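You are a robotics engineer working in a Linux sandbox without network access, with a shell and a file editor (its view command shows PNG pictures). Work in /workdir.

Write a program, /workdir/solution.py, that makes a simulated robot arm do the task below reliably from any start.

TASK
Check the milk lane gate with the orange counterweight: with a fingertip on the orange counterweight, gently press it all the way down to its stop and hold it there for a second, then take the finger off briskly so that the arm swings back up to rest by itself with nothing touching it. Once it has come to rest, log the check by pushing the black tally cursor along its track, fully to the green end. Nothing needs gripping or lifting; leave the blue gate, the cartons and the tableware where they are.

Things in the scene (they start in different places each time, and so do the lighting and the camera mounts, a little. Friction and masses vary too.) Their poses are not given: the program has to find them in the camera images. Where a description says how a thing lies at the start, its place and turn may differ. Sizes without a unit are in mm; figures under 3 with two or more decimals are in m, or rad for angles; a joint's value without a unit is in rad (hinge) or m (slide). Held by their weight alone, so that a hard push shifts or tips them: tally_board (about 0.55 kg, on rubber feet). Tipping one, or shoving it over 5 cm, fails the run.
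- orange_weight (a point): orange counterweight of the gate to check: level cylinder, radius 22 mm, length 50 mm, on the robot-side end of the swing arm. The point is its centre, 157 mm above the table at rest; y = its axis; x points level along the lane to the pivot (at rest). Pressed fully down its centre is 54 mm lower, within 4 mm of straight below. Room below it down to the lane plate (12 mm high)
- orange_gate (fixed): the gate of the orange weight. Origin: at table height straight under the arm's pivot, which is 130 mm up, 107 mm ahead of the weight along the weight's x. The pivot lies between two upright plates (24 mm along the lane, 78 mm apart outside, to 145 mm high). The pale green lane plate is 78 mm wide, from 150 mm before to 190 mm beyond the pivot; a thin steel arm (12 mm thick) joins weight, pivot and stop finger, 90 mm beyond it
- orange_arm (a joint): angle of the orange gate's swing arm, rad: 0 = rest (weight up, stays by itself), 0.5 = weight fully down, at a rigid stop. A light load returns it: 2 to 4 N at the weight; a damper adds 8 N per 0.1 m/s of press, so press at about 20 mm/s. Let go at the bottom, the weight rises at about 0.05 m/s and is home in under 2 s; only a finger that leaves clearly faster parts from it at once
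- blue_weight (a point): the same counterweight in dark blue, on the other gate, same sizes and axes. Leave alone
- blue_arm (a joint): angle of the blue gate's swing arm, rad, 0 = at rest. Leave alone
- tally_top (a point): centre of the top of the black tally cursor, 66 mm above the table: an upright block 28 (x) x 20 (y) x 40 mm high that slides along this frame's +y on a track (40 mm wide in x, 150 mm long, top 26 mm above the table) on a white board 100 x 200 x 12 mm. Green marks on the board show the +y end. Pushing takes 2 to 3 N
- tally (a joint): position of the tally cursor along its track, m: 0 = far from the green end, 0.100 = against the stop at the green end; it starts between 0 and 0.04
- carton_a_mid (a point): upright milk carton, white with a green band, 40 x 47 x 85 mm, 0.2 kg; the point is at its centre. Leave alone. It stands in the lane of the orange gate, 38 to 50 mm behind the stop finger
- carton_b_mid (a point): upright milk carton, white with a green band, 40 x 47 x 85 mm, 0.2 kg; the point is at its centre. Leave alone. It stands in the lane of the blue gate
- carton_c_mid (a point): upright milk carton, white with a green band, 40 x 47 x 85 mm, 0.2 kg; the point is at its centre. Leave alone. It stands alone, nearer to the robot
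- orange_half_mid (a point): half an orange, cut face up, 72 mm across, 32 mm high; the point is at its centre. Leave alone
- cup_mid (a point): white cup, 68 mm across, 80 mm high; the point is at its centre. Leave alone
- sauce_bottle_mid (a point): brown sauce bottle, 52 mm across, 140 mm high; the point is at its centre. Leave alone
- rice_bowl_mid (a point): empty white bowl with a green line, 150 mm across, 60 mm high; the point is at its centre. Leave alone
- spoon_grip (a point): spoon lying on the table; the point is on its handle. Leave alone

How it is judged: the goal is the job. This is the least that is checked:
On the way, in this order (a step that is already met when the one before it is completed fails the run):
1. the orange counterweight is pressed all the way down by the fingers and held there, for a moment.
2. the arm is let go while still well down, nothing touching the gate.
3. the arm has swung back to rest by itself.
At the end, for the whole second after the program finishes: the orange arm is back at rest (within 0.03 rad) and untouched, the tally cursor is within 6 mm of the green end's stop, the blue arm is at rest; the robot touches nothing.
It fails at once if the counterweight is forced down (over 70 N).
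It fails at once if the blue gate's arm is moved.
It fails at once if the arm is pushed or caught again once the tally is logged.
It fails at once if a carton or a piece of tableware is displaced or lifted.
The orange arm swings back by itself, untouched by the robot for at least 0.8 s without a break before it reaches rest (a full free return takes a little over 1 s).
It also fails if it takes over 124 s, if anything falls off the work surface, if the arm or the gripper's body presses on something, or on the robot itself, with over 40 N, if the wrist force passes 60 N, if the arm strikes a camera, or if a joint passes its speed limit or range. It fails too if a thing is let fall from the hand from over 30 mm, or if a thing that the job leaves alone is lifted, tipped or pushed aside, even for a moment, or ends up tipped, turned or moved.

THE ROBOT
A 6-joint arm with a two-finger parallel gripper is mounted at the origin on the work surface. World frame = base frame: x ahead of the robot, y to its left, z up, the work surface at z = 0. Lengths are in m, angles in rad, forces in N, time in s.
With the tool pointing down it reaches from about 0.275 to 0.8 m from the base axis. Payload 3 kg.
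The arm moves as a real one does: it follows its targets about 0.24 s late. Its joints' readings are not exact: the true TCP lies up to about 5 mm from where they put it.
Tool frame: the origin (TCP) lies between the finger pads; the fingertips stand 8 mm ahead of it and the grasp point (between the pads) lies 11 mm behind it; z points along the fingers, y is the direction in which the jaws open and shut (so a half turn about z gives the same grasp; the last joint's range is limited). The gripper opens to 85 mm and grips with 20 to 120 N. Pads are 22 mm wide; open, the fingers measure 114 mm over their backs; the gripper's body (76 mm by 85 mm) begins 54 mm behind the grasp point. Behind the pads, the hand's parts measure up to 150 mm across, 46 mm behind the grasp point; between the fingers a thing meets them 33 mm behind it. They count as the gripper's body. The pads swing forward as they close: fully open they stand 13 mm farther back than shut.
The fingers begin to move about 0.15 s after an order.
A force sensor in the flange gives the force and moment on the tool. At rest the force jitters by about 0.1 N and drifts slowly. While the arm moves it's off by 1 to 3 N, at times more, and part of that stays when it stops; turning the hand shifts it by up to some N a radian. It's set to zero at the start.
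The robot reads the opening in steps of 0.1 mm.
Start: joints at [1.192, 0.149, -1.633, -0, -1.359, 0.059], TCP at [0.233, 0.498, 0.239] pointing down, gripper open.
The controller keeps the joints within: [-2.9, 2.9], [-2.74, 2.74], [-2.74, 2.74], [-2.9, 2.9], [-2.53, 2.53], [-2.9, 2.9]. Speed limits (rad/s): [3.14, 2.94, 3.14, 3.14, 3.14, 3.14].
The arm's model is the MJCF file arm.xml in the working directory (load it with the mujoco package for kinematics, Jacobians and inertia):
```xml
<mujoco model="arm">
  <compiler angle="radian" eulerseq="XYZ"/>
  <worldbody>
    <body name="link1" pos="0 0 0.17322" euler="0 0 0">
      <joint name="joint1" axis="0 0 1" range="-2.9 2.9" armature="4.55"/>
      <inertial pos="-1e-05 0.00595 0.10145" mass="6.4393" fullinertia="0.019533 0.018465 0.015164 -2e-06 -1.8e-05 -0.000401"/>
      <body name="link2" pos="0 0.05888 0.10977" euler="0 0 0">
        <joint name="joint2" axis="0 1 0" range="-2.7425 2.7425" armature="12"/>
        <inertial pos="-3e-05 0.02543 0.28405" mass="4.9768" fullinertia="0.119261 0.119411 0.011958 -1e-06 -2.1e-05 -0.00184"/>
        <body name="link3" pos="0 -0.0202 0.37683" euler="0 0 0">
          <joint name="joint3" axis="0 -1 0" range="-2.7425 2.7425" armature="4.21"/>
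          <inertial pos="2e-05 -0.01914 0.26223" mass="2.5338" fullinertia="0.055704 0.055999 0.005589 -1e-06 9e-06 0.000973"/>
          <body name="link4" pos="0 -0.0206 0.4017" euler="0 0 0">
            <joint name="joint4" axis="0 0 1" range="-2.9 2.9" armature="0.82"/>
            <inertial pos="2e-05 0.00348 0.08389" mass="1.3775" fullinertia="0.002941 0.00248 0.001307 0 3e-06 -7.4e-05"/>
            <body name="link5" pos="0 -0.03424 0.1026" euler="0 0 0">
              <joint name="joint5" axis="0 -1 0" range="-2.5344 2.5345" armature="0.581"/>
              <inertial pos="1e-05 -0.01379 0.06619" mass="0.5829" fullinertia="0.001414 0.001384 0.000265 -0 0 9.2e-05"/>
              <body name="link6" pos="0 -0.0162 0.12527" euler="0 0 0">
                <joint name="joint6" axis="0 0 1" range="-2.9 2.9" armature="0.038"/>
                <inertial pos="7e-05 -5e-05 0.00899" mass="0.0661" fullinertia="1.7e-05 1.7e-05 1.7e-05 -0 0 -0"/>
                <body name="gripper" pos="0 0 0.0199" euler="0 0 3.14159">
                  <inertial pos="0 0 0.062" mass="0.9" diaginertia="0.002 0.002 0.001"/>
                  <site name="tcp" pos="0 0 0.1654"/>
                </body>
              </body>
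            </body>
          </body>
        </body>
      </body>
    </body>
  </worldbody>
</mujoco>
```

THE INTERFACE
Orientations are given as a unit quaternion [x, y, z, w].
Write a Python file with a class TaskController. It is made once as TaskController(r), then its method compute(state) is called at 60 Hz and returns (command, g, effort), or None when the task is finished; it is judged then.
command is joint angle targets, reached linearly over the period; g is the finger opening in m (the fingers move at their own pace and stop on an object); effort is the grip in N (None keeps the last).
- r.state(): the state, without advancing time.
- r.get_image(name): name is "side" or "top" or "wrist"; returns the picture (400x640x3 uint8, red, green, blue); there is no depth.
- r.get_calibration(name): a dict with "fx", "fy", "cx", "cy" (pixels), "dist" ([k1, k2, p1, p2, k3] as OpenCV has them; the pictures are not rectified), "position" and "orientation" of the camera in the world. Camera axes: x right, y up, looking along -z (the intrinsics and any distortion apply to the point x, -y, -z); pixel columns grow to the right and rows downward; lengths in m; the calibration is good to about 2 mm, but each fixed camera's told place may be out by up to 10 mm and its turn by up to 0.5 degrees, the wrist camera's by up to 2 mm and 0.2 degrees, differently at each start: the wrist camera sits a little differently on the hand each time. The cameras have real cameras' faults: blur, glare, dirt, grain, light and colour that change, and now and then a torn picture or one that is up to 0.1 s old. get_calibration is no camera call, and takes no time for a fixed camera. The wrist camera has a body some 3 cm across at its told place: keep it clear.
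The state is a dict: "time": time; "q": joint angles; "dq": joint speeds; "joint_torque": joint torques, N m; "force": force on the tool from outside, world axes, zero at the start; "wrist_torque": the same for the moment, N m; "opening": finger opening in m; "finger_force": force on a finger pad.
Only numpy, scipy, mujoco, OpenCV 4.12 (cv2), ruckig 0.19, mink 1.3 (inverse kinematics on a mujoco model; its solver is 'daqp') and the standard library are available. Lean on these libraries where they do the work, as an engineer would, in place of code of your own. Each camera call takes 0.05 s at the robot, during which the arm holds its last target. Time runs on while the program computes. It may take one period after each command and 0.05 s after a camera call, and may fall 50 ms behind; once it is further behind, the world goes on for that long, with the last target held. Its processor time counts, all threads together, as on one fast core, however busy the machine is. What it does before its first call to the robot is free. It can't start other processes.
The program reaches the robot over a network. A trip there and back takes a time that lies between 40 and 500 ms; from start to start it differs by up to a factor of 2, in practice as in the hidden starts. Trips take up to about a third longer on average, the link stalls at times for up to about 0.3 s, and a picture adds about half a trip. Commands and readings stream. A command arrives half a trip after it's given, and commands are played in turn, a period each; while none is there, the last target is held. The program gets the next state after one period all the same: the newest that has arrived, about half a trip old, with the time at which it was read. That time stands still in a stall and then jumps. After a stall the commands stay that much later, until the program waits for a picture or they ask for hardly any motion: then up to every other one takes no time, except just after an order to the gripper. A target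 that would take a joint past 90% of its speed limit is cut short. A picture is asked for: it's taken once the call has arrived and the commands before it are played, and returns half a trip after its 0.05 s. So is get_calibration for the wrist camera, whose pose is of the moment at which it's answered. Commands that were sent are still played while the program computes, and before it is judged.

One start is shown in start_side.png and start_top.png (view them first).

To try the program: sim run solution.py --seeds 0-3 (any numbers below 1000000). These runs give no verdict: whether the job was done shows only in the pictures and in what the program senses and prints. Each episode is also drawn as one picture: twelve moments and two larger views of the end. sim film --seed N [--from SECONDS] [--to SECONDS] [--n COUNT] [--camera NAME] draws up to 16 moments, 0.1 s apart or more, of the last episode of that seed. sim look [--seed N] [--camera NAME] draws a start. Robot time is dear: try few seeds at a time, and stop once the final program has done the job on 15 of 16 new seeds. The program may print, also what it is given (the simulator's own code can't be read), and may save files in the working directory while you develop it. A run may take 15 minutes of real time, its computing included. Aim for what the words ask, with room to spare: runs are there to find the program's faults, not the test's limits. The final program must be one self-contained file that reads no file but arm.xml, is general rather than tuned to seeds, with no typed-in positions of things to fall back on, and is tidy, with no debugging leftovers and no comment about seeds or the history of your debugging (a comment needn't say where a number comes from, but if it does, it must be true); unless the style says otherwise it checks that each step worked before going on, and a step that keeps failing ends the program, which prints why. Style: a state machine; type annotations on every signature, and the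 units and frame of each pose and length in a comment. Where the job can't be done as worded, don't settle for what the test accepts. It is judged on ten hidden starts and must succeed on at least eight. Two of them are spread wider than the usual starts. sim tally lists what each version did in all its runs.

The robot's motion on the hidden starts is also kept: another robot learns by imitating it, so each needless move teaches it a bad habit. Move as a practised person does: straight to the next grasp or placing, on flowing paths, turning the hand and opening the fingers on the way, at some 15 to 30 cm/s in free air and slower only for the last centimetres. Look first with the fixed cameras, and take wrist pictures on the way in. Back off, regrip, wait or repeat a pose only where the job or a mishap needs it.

```bash
cd /workdir; ls -la; cat arm.xml | head -5; sim --help; nproc
```

View /workdir/start_side.png

View /workdir/start_top.png

```text
total 684
drwxr-xr-x  3 agent agent   4096 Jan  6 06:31 .
drwxr-xr-x 23 root  root    4096 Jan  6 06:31 ..
-rw-r--r--  1 agent agent   2088 Jan  1  1970 arm.xml
drwxr-xr-x  2 agent agent   4096 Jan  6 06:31 pics
-rw-r--r--  1 agent agent 327693 Jan  1  1970 start_side.png
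-rw-r--r--  1 agent agent 349236 Jan  1  1970 start_top.png
<mujoco model="arm">
  <compiler angle="radian" eulerseq="XYZ"/>
  <worldbody>
    <body name="link1" pos="0 0 0.17322" euler="0 0 0">
      <joint name="joint1" axis="0 0 1" range="-2.9 2.9" armature="4.55"/>
usage: sim [-h] {run,look,film,tally} ...

positional arguments:
  {run,look,film,tally}

options:
  -h, --help            show this help message and exit
4
```

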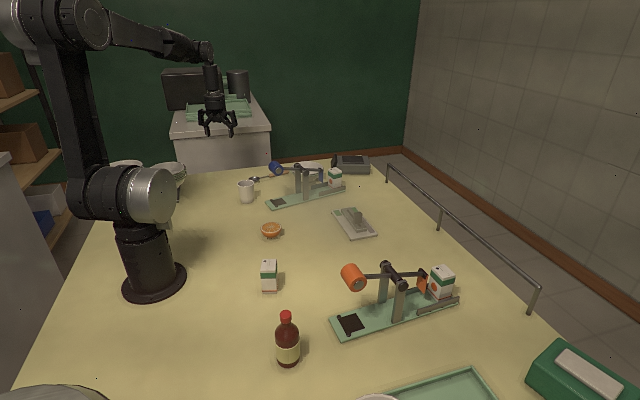

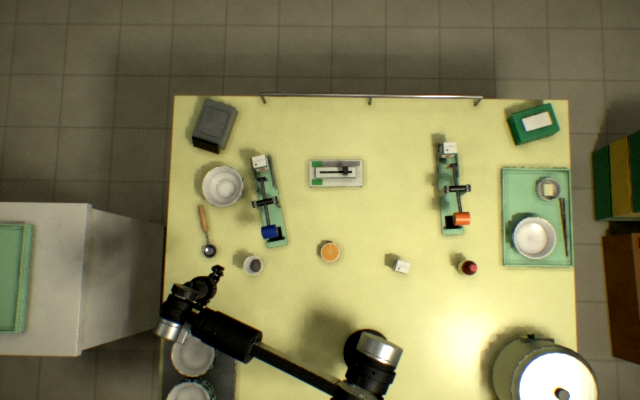

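```bash
cd /workdir; for c in run look film tally; do sim $c --help; done; ls pics; for s in 1 2 3 4 5 6; do sim look --seed $s; done; ls pics
```

```text
usage: sim run [-h] [--seeds SEEDS] [--film] program

positional arguments:
  program

options:
  -h, --help     show this help message and exit
  --seeds SEEDS
  --film
usage: sim look [-h] [--seed SEED] [--camera CAMERA]

options:
  -h, --help       show this help message and exit
  --seed SEED
  --camera CAMERA
usage: sim film [-h] [--seed SEED] [--from START] [--to STOP] [--n N]
                [--camera CAMERA]

options:
  -h, --help       show this help message and exit
  --seed SEED
  --from START
  --to STOP
  --n N
  --camera CAMERA
usage: sim tally [-h] [program]

positional arguments:
  program

options:
  -h, --help  show this help message and exit
picture: /workdir/pics/look_1.png
picture: /workdir/pics/look_2.png
picture: /workdir/pics/look_3.png
picture: /workdir/pics/look_4.png
picture: /workdir/pics/look_5.png
picture: /workdir/pics/look_6.png
look_1.png
look_2.png
look_3.png
look_4.png
look_5.png
look_6.png
```

View /workdir/pics/look_1.png

```bash
cd /workdir; mkdir -p d; cat > grab.py <<'E'
import numpy as np, cv2, pickle, time, os
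class TaskController:
    def __init__(s,r):
        d={}
        d['s0']=r.state()
        for n in ('top','side','wrist'):
            d[n]=r.get_image(n); d[n+'_c']=r.get_calibration(n); print(n,r.state()['time'],d[n+'_c'])
        d['s']=r.state(); print(d['s'])
        i=0
        while os.path.exists(f'/workdir/d/g{i}.pkl'): i+=1
        pickle.dump(d,open(f'/workdir/d/g{i}_{int(d["top"].sum())}.pkl','wb'))
    def compute(s,st): return None
E
time sim run grab.py --seeds 0-1; ls d; python -c "import cv2;print(cv2.imread('pics/look_1.png').shape)"
```

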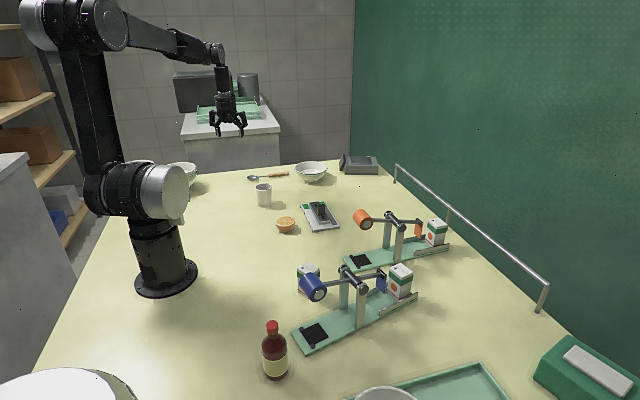

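```text
seed 0: ran (3.38 s)
  peaks (forces smoothed over 0.04 s; joint_speed as a share of its limit): {'wrist_N': 0.04, 'joint_speed': 0.0}
  printed:
    top 0.3917 {'fx': 504.2222222222223, 'fy': 504.2222222222223, 'cx': 333.5, 'cy': 211.38888888888889, 'dist': array([-0.0024,  0.    ,  0.    ,  0.    ,  0.    ]), 'position': array([0.29405325, 0.10301802, 1.85768546]), 'orientation': array([ 0.04274561, -0.04262599, -0.70291267,  0.70870983])}
    side 1.0083 {'fx': 343.06666666666666, 'fy': 343.06666666666666, 'cx': 319.5, 'cy': 199.5, 'dist': array([0., 0., 0., 0., 0.]), 'position': array([ 0.20769301, -0.86448287,  0.66935474]), 'orientation': array([ 0.50343935, -0.07132681, -0.13623966,  0.8502353 ])}
    wrist 1.9167 {'fx': 365.1333333333334, 'fy': 364.1666666666667, 'cx': 319.5, 'cy': 199.5, 'dist': array([-0.06945,  0.055  ,  0.     ,  0.     ,  0.     ]), 'position': array([0.28302863, 0.55556954, 0.3731858 ]), 'orientation': array([-0.1432153 ,  0.03188139, -0.21478917,  0.9655768 ])}
    {'time': 1.9167, 'q': array([ 1.19189012e+00,  1.49603131e-01, -1.63354558e+00,  8.03801824e-05,
           -1.35949988e+00,  5.89025138e-02]), 'dq': array([ 2.00916811e-04, -1.25511190e-03,  1.33340594e-03, -2.48033191e-04,
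           -2.01838084e-03, -4.79462159e-05]), 'joint_torque': array([-4.56390657e-04, -2.52616946e+01,  2.01893840e+01, -6.98051756e-01,
            2.08800537e-02,  3.10612561e-03]), 'force': array([ 0.13594727, -0.18890093,  0.12609463]), 'wrist_torque': array([-0.00519317, -0.00947677, -0.01789351]), 'finger_force': 0.0, 'opening': 0.08540999999999999}
seed 1: ran (3.98 s)
  peaks (forces smoothed over 0.04 s; joint_speed as a share of its limit): {'wrist_N': 0.04, 'joint_speed': 0.0}
  printed:
    top 0.475 {'fx': 504.2222222222223, 'fy': 504.2222222222223, 'cx': 333.5, 'cy': 211.38888888888889, 'dist': array([-0.0024,  0.    ,  0.    ,  0.    ,  0.    ]), 'position': array([0.2884657 , 0.12520394, 1.8363972 ]), 'orientation': array([ 0.03961143, -0.0483945 , -0.70032857,  0.71107581])}
    side 1.2583 {'fx': 343.06666666666666, 'fy': 343.06666666666666, 'cx': 319.5, 'cy': 199.5, 'dist': array([0., 0., 0., 0., 0.]), 'position': array([ 0.22428279, -0.86746385,  0.66565795]), 'orientation': array([ 0.50829797, -0.06679655, -0.11939656,  0.85024458])}
    wrist 2.475 {'fx': 365.1333333333334, 'fy': 364.1666666666667, 'cx': 319.5, 'cy': 199.5, 'dist': array([-0.06945,  0.055  ,  0.     ,  0.     ,  0.     ]), 'position': array([0.28302828, 0.55556972, 0.37318627]), 'orientation': array([-0.14321538,  0.03188148, -0.21478902,  0.96557682])}
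    {'time': 2.475, 'q': array([ 1.19190134e+00,  1.49605321e-01, -1.63354631e+00,  8.21947258e-05,
           -1.35950537e+00,  5.89009331e-02]), 'dq': array([-4.51648674e-05, -2.51743559e-04, -3.37598545e-04,  7.20573060e-04,
           -1.18616685e-03,  8.06599194e-05]), 'joint_torque': array([-1.78279466e-03, -2.52772057e+01,  2.01952968e+01, -6.91826029e-01,
            2.04213163e-02, -2.63583932e-03]), 'force': array([ 0.2541785 , -0.30235231,  0.0754155 ]), 'wrist_torque': array([-0.01140216, -0.00053077, -0.00707811]), 'finger_force': 0.0, 'opening': 0.08540999999999999}
2 run
g0_66207559.pkl
g0_68150010.pkl
(400, 640, 3)

real	0m4.519s
user	0m0.032s
sys	0m0.004s
```

```bash
cd /workdir; for s in 1 2 3 4 5 6 7 8 9 10 11 12; do sim look --seed $s --camera top >/dev/null; ls -t pics | head -1; cp pics/$(ls -t pics | head -1) d/top$s.png; sim look --seed $s --camera side >/dev/null;cp pics/$(ls -t pics | head -1) d/side$s.png; done; python -c "
import cv2,numpy as np
t=[cv2.imread(f'd/top{s}.png')[70:320,150:600] for s in range(1,13)]
cv2.imwrite('d/m.png',np.vstack([np.hstack(t[i:i+3]) for i in range(0,12,3)]))
t=[cv2.imread(f'd/side{s}.png')[130:400,150:600] for s in range(1,13)]
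cv2.imwrite('d/m2.png',np.vstack([np.hstack(t[i:i+3]) for i in range(0,12,3)]))
import pickle
cv2.imwrite('d/w.png',pickle.load(open('d/g0_66207559.pkl','rb'))['wrist'][...,::-1])
"
```

View /workdir/d/m.png

View /workdir/d/m2.png

View /workdir/d/w.png

```text
look_7.png
look_9.png
look_11.png
look_13.png
look_15.png
look_17.png
look_19.png
look_21.png
look_23.png
look_25.png
look_27.png
look_29.png
```

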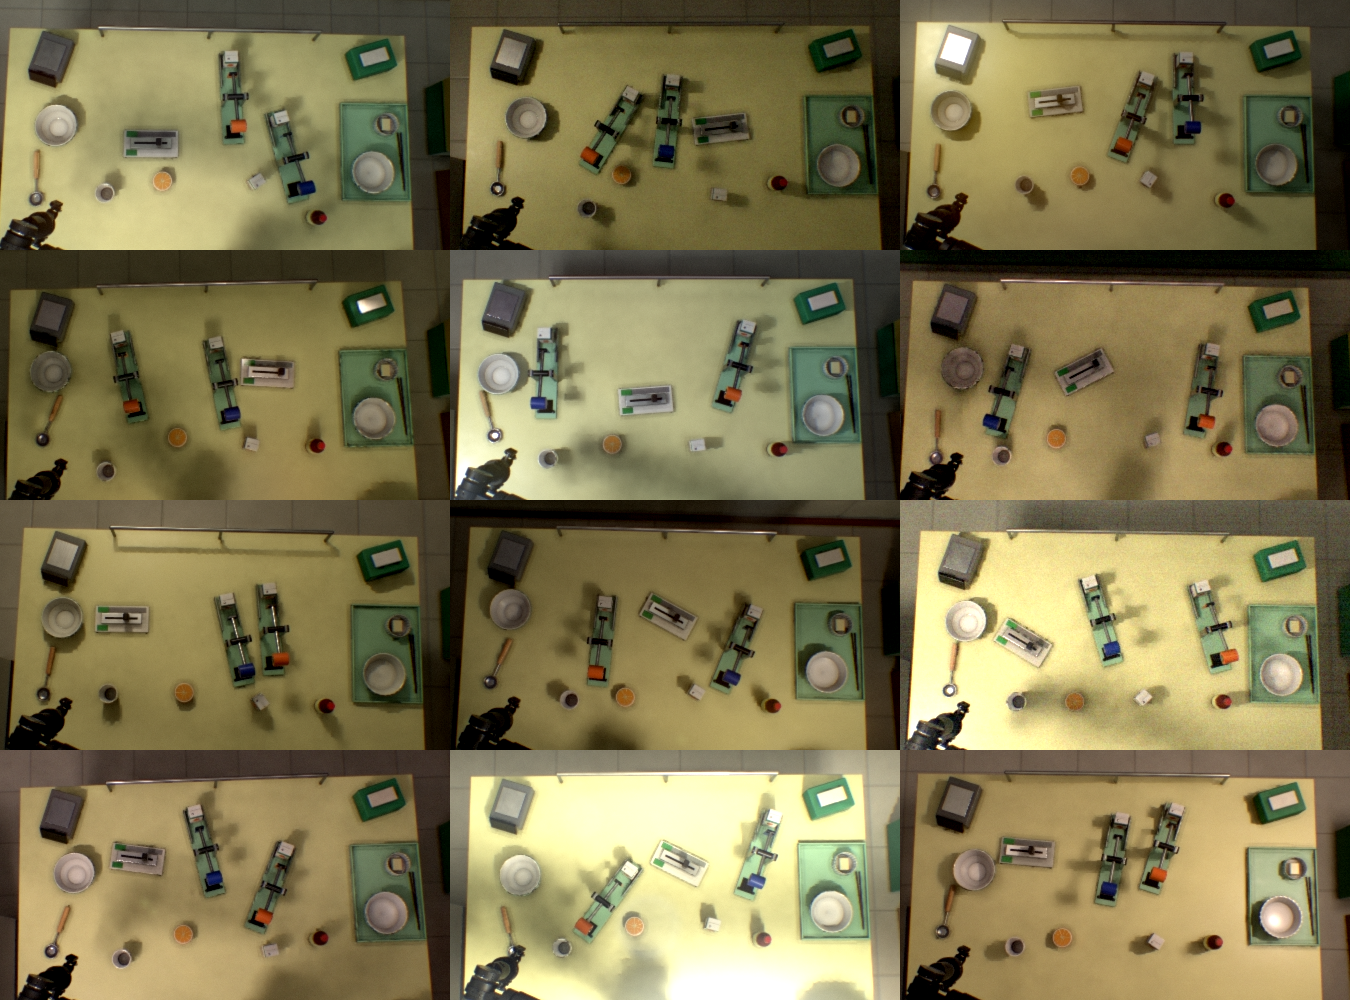

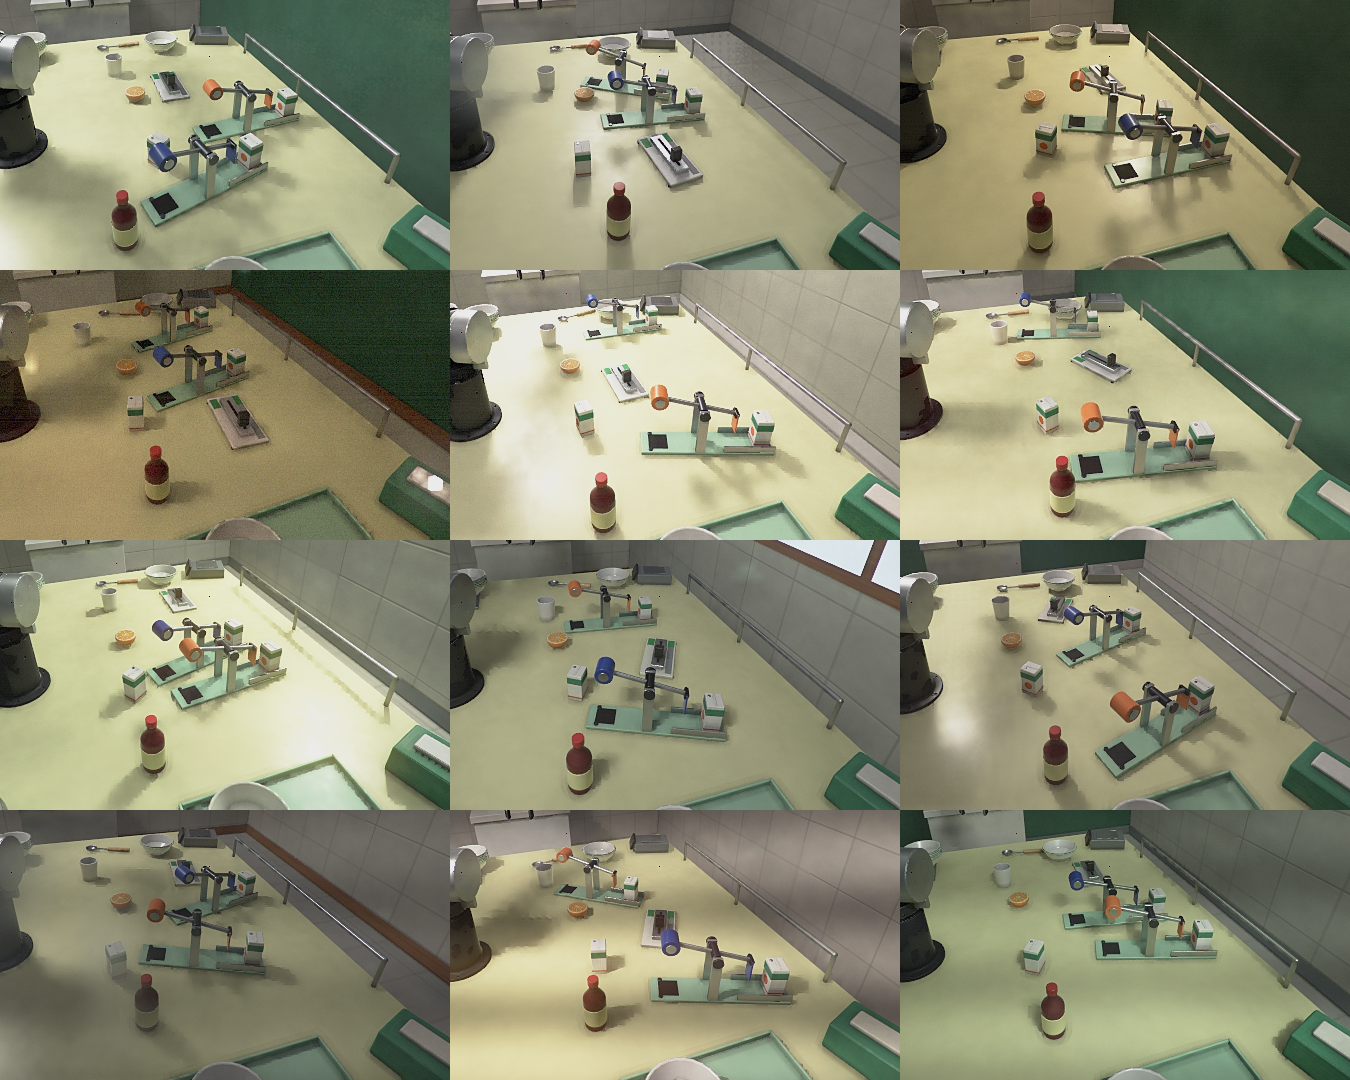

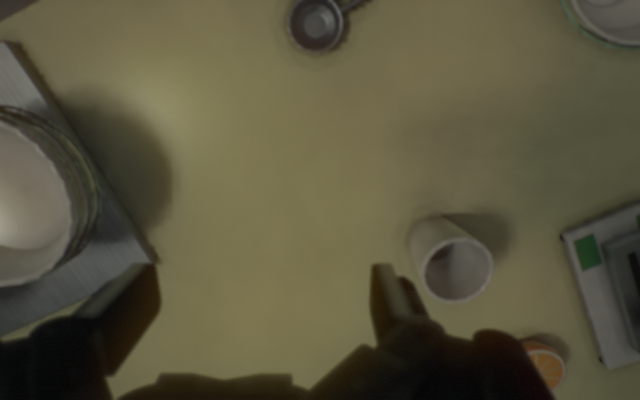

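```bash
cd /workdir; python -c "
import cv2,numpy as np
def c(f,x,y,w=130,h=110,k=4): return cv2.resize(cv2.imread(f)[y:y+h,x:x+w],None,fx=k,fy=k,interpolation=cv2.INTER_CUBIC)
a=[c('d/top2.png',340,130),c('d/top4.png',340,140),c('d/top11.png',270,150)]
b=[c('d/side2.png',290,230),c('d/side4.png',310,230),c('d/side5.png',340,225,)]
cv2.imwrite('d/m.png',np.vstack([np.hstack(a),np.hstack(b)]))
import pickle,mujoco
from scipy.spatial.transform import Rotation as R
d=pickle.load(open('d/g0_66207559.pkl','rb'))
m=mujoco.MjModel.from_xml_path('arm.xml');D=mujoco.MjData(m);D.qpos[:]=d['s']['q'];mujoco.mj_forward(m,D)
Rt=D.site_xmat[0].reshape(3,3);p=D.site_xpos[0];print(Rt,p)
c=d['wrist_c'];print(Rt.T@(c['position']-p));print(Rt.T@R.from_quat(c['orientation']).as_matrix())
"
```

View /workdir/d/m.png

```text
[[ 4.23957283e-01  9.05682065e-01 -4.68363609e-04]
 [ 9.05681557e-01 -4.23957541e-01 -9.59133093e-04]
 [-1.06723592e-03 -1.75568234e-05 -9.99999430e-01]] [0.23304183 0.49792109 0.2387492 ]
[ 0.07325994  0.0208289  -0.1345157 ]
[[ 3.87870847e-05  9.57255088e-01  2.89245044e-01]
 [ 9.99999999e-01 -4.53005587e-05  1.58243182e-05]
 [ 2.82508712e-05  2.89245043e-01 -9.57255088e-01]]
```

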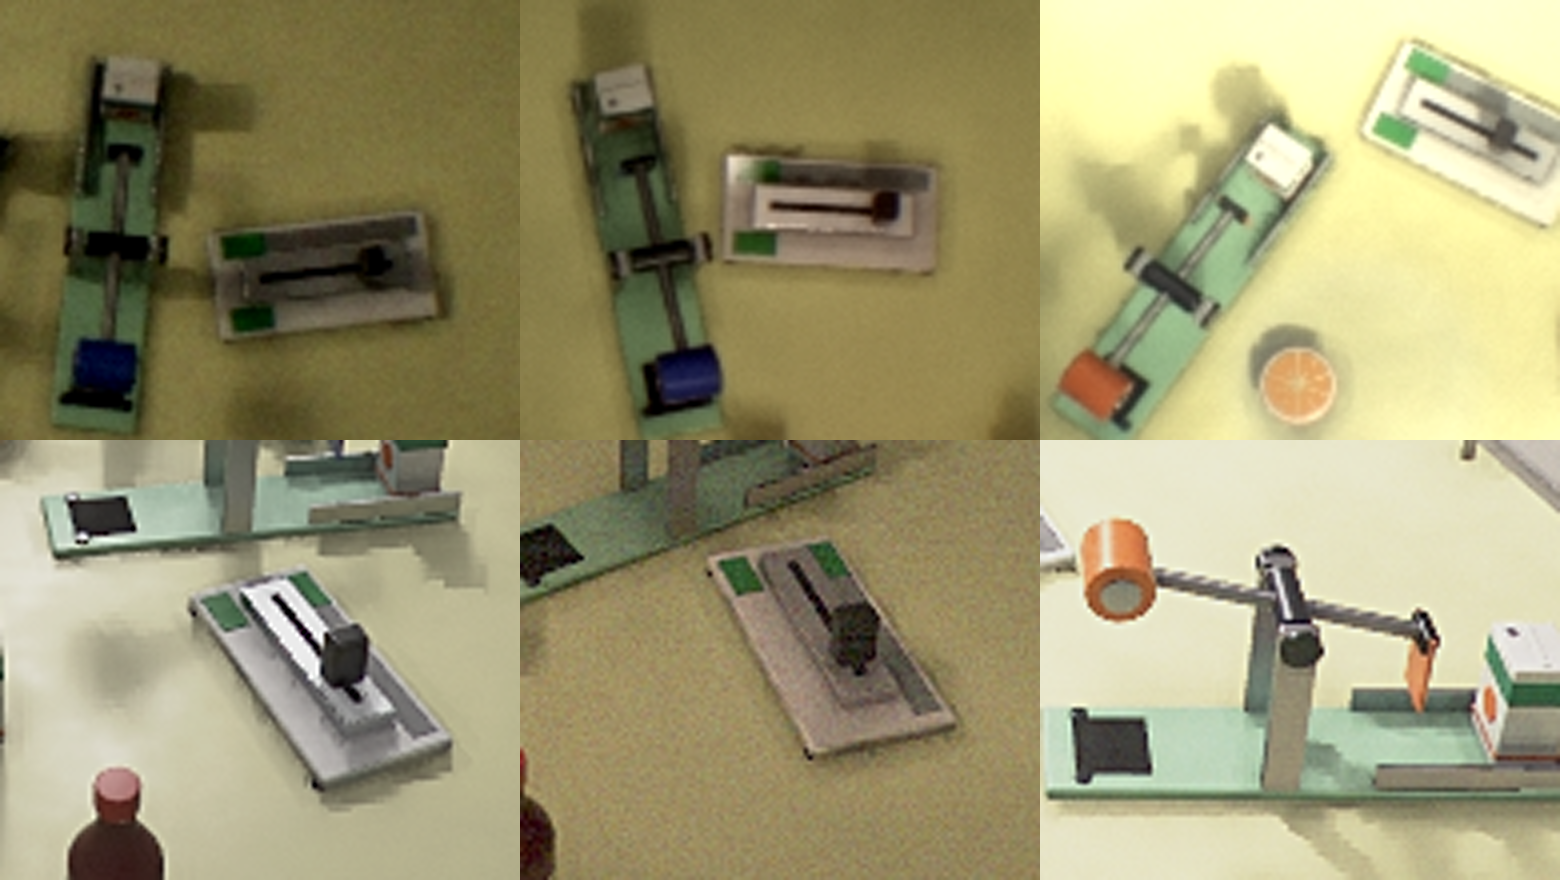

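```bash
cd /workdir; time (for s in 0 $(seq 13 139); do for c in top side; do f=$(sim look --seed $s --camera $c | sed 's/picture: //'); mv $f d/$c$s.png; done; done); rm -f pics/look*; ls d | wc -l
python -c "
import cv2,numpy as np
t=[cv2.imread(f'd/top{s}.png')[90:300,200:530] for s in range(13,43)]
cv2.imwrite('d/m.png',np.vstack([np.hstack(t[i:i+5]) for i in range(0,30,5)]))"
```

View /workdir/d/m.png

```text
285

real	5m38.563s
user	0m7.961s
sys	0m2.075s
```

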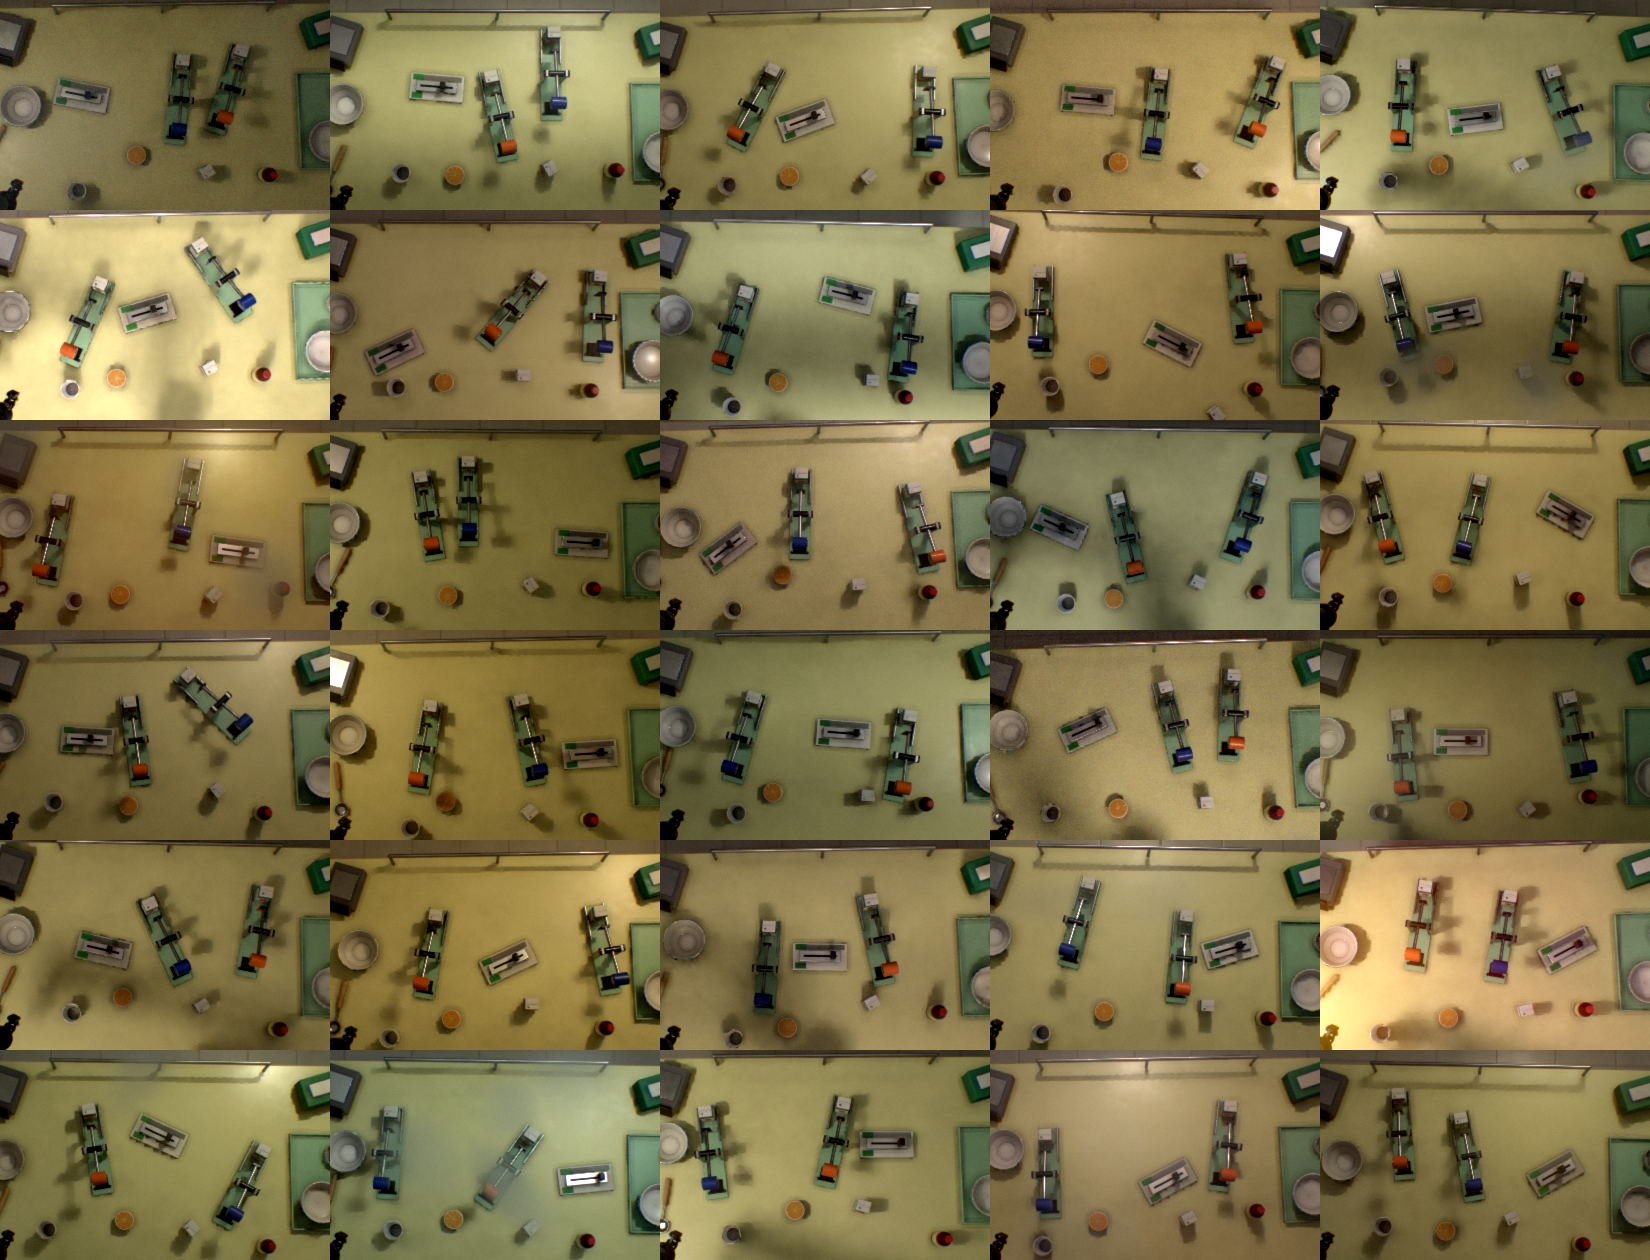

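```bash
cd /workdir; cat > vis.py <<'E'
from __future__ import annotations
from dataclasses import dataclass
import cv2, numpy as np
from scipy.spatial.transform import Rotation
cv2.setNumThreads(1)
Array=np.ndarray
WEIGHT_Z=.157; WEIGHT_R=.022; WEIGHT_HALF=.025; PIVOT_X=.107

@dataclass
class Camera:
    lens: dict
    position: Array
    rotation: Array
    def project(self, points):
        p=(points-self.position)@self.rotation
        x,y=-p[...,0]/p[...,2], p[...,1]/p[...,2]
        r2=x*x+y*y; k=self.lens['dist']
        g=1+r2*(k[0]+r2*(k[1]+r2*k[4]))
        return np.stack([self.lens['fx']*x*g+self.lens['cx'],self.lens['fy']*y*g+self.lens['cy']],-1)

def features(image,blur):
    l=np.log(cv2.GaussianBlur(image.astype(np.float32),(0,0),blur)+12)
    r,g,b=cv2.split(l)
    return cv2.merge([(r+g+b)/3,r-g,b-(r+g)/2])
def sample(f,px):
    px=px.astype(np.float32)
    return cv2.remap(f,px,None,cv2.INTER_LINEAR,borderMode=cv2.BORDER_REPLICATE)
def place(points,poses):
    c,s=np.cos(poses[:,2:3]),np.sin(poses[:,2:3])
    x=poses[:,:1]+c*points[:,0]-s*points[:,1]; y=poses[:,1:2]+s*points[:,0]+c*points[:,1]
    return np.stack([x,y,np.broadcast_to(points[:,2],x.shape)],-1)
def edge(a,b,z,n,contrast,w):
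    a,b=np.array(a),np.array(b); t=(np.arange(n)+.5)/n
    p=a+t[:,None]*(b-a); d=(b-a)/np.linalg.norm(b-a)
    return np.hstack([p,np.tile([z,d[1],-d[0],0,*contrast,w/n],(n,1))])
def rect(x0,x1,y0,y1,z,nx,ny,c,w):
    k=w/(2*(nx+ny))
    return np.vstack([edge((x0,y0),(x1,y0),z,nx,c,k*nx),edge((x1,y0),(x1,y1),z,ny,c,k*ny),edge((x1,y1),(x0,y1),z,nx,c,k*nx),edge((x0,y1),(x0,y0),z,ny,c,k*ny)])
def gate(col):
    green=(0,-12,4)
    return np.vstack([rect(-.022,.022,-.025,.025,.16,3,3,col,.35),
      edge((-.043,-.039),(.2,-.039),.012,12,green,.2),edge((.2,.039),(-.043,.039),.012,12,green,.2),edge((-.043,.039),(-.043,-.039),.012,3,green,.05),
      edge((.097,.03),(.097,-.03),.135,4,(-3,0,0),.07),edge((.117,-.03),(.117,.03),.135,4,(-3,0,0),.07),
      edge((.25,.02),(.25,-.02),.097,3,(2,0,0),.06)])
ORANGE=gate((0,5,-1)); BLUE=gate((0,0,5))
MK=(-1,-8,0)
BOARD=np.vstack([rect(-.05,.05,-.1,.1,.012,4,8,(0,0,7),.35),rect(.025,.045,.055,.09,.012,2,3,MK,.22),rect(-.045,-.025,.055,.09,.012,2,3,MK,.22),
  edge((.004,-.02),(.004,.055),.026,6,(-3,0,0),.105),edge((-.004,.055),(-.004,-.02),.026,6,(-3,0,0),.105)])
def score(f,cam,m,poses,gap):
    a=sample(f,cam.project(place(m[:,:3]-gap*m[:,3:6],poses)));b=sample(f,cam.project(place(m[:,:3]+gap*m[:,3:6],poses)))
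    return np.tanh(((a-b)*m[:,6:9]).sum(-1))@m[:,9]
def grid(*ax): return np.stack(np.meshgrid(*ax,indexing='ij'),-1).reshape(-1,len(ax))
def peaks(f,cam,z,col,size,n):
    xs,ys=np.arange(.25,.85,.004),np.arange(-.55,.55,.004)
    pts=grid(xs,ys,[z]).reshape(len(xs),len(ys),3)
    v=sample(f,cam.project(pts))@np.float32(col)
    d=cv2.GaussianBlur(v,(0,0),size/.004)-cv2.GaussianBlur(v,(0,0),2.5*size/.004)
    pk=d==cv2.dilate(d,np.ones((7,7)))
    return pts[pk][np.argsort(-d[pk])[:n],:2]
def climb(f,cam,m,p,step,gap,rounds):
    G=grid(*[[-1,0,1]]*3)
    for _ in range(rounds):
        c=p+G*step; s=score(f,cam,m,c,gap); i=s.argmax(); p=c[i]
        if i==13: step=step/2
    return p,s[i]
def search(f,cam,m,anchors,offs,yaws):
    out=[]
    for a in anchors:
        c=np.vstack([np.c_[a-place(np.array([[*o,0]]),np.c_[0*yaws,0*yaws,yaws])[:,0,:2],yaws] for o in offs])
        s=score(f,cam,m,c,.007); out.append((s.max(),c[s.argmax()]))
    out.sort(key=lambda t:-t[0])
    r=[climb(f,cam,m,p,np.array([.004,.004,.04]),.005,10) for s,p in out[:4]]
    r.sort(key=lambda t:-t[1]); return r
def survey(im,cam):
    f=features(im,.8); Y=np.radians(np.arange(-90,91,4))
    return (search(f,cam,ORANGE,peaks(f,cam,.16,(0,1,0),.012,12),[(0,0)],Y),search(f,cam,BLUE,peaks(f,cam,.16,(0,0,1),.012,12),[(0,0)],Y),
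      search(f,cam,BOARD,peaks(f,cam,.012,(0,-1,-.3),.007,30),[(.035,.072),(-.035,.072)],np.radians(np.arange(-180,180,5))))
if __name__=='__main__':
    import pickle,time
    c=pickle.load(open('d/g0_66207559.pkl','rb'))['top_c'];cam=Camera(c,c['position'],Rotation.from_quat(c['orientation']).as_matrix())
    R=[];T=[]
    for s in range(140):
        im=cv2.imread(f'd/top{s}.png');t=time.time();r=survey(im[...,::-1],cam);t=time.time()-t
        row=[]
        for k in r:
            oth=[x[1] for x in k if np.linalg.norm(x[0][:2]-k[0][0][:2])>.03]
            row+= [k[0][1],max(oth+[0])]
        R.append([*row,*r[0][0][0],*r[1][0][0],*r[2][0][0]])
        big=cv2.resize(im,None,fx=2,fy=2)
        for k,m,col in zip(r,(ORANGE,BLUE,BOARD),((0,0,255),(255,255,0),(255,0,255))):
            for p in cam.project(place(m[:,:3],k[0][0][None]))[0]: cv2.circle(big,tuple(np.int32(p*2+1)),1,col,-1)
        T.append(big[200:540,400:1060])
    R=np.array(R);np.save('d/R.npy',R);np.set_printoptions(precision=2,suppress=True,linewidth=200)
    print(t,R.min(0),R.max(0),np.median(R,0),sep='\n')
    mg=(R[:,0:6:2]-R[:,1:6:2]).min(1);w=np.argsort(mg)[:12]
    for i in w: print(i,R[i])
    cv2.imwrite('d/m.png',np.vstack([np.hstack([T[j] for j in w[i:i+3]]) for i in range(0,12,3)]))
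E
python vis.py
```

View /workdir/d/m.png

```text
0.06462335586547852
[ 0.59  0.3   0.61  0.3   0.58  0.32  0.34 -0.4  -0.68  0.35 -0.43 -0.62  0.42 -0.36 -0.71]
[0.92 0.67 0.98 0.65 0.99 0.58 0.59 0.48 0.67 0.61 0.43 0.82 0.7  0.4  0.66]
[ 0.83  0.45  0.89  0.46  0.94  0.4   0.46 -0.02  0.04  0.47  0.    0.03  0.56 -0.03  0.02]
82 [ 0.59  0.57  0.74  0.33  0.79  0.42  0.51  0.34  0.    0.51 -0.01 -0.3   0.62 -0.26  0.13]
92 [ 0.76  0.67  0.9   0.43  0.93  0.37  0.42  0.33 -0.11  0.46  0.04 -0.19  0.57 -0.26  0.07]
23 [ 0.72  0.43  0.62  0.48  0.82  0.43  0.4   0.41 -0.21  0.53 -0.06 -0.2   0.49 -0.27 -0.12]
130 [ 0.78  0.64  0.87  0.42  0.92  0.45  0.38  0.26  0.29  0.36 -0.33  0.35  0.54  0.01  0.36]
123 [ 0.82  0.4   0.66  0.51  0.65  0.44  0.34  0.25  0.05  0.51  0.07 -0.23  0.59 -0.3  -0.26]
42 [ 0.73  0.58  0.86  0.4   0.85  0.43  0.52  0.29  0.07  0.45  0.04  0.17  0.52 -0.27  0.52]
27 [ 0.78  0.63  0.84  0.42  0.93  0.42  0.48  0.33  0.26  0.48  0.07 -0.24  0.63 -0.3  -0.53]
0 [ 0.79  0.47  0.9   0.43  0.58  0.42  0.48 -0.31 -0.17  0.59 -0.02  0.3   0.54  0.2  -0.49]
94 [ 0.65  0.49  0.77  0.35  0.89  0.38  0.48 -0.36  0.49  0.48 -0.36  0.45  0.61 -0.07  0.1 ]
129 [ 0.68  0.5   0.88  0.39  0.88  0.34  0.44 -0.02  0.5   0.52  0.33 -0.35  0.5  -0.36 -0.07]
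80 [ 0.86  0.48  0.71  0.51  0.94  0.42  0.54  0.06 -0.11  0.53 -0.29 -0.18  0.63  0.36  0.14]
32 [ 0.72  0.51  0.83  0.37  0.93  0.34  0.37  0.27  0.12  0.46 -0.35  0.22  0.56  0.08  0.01]
```

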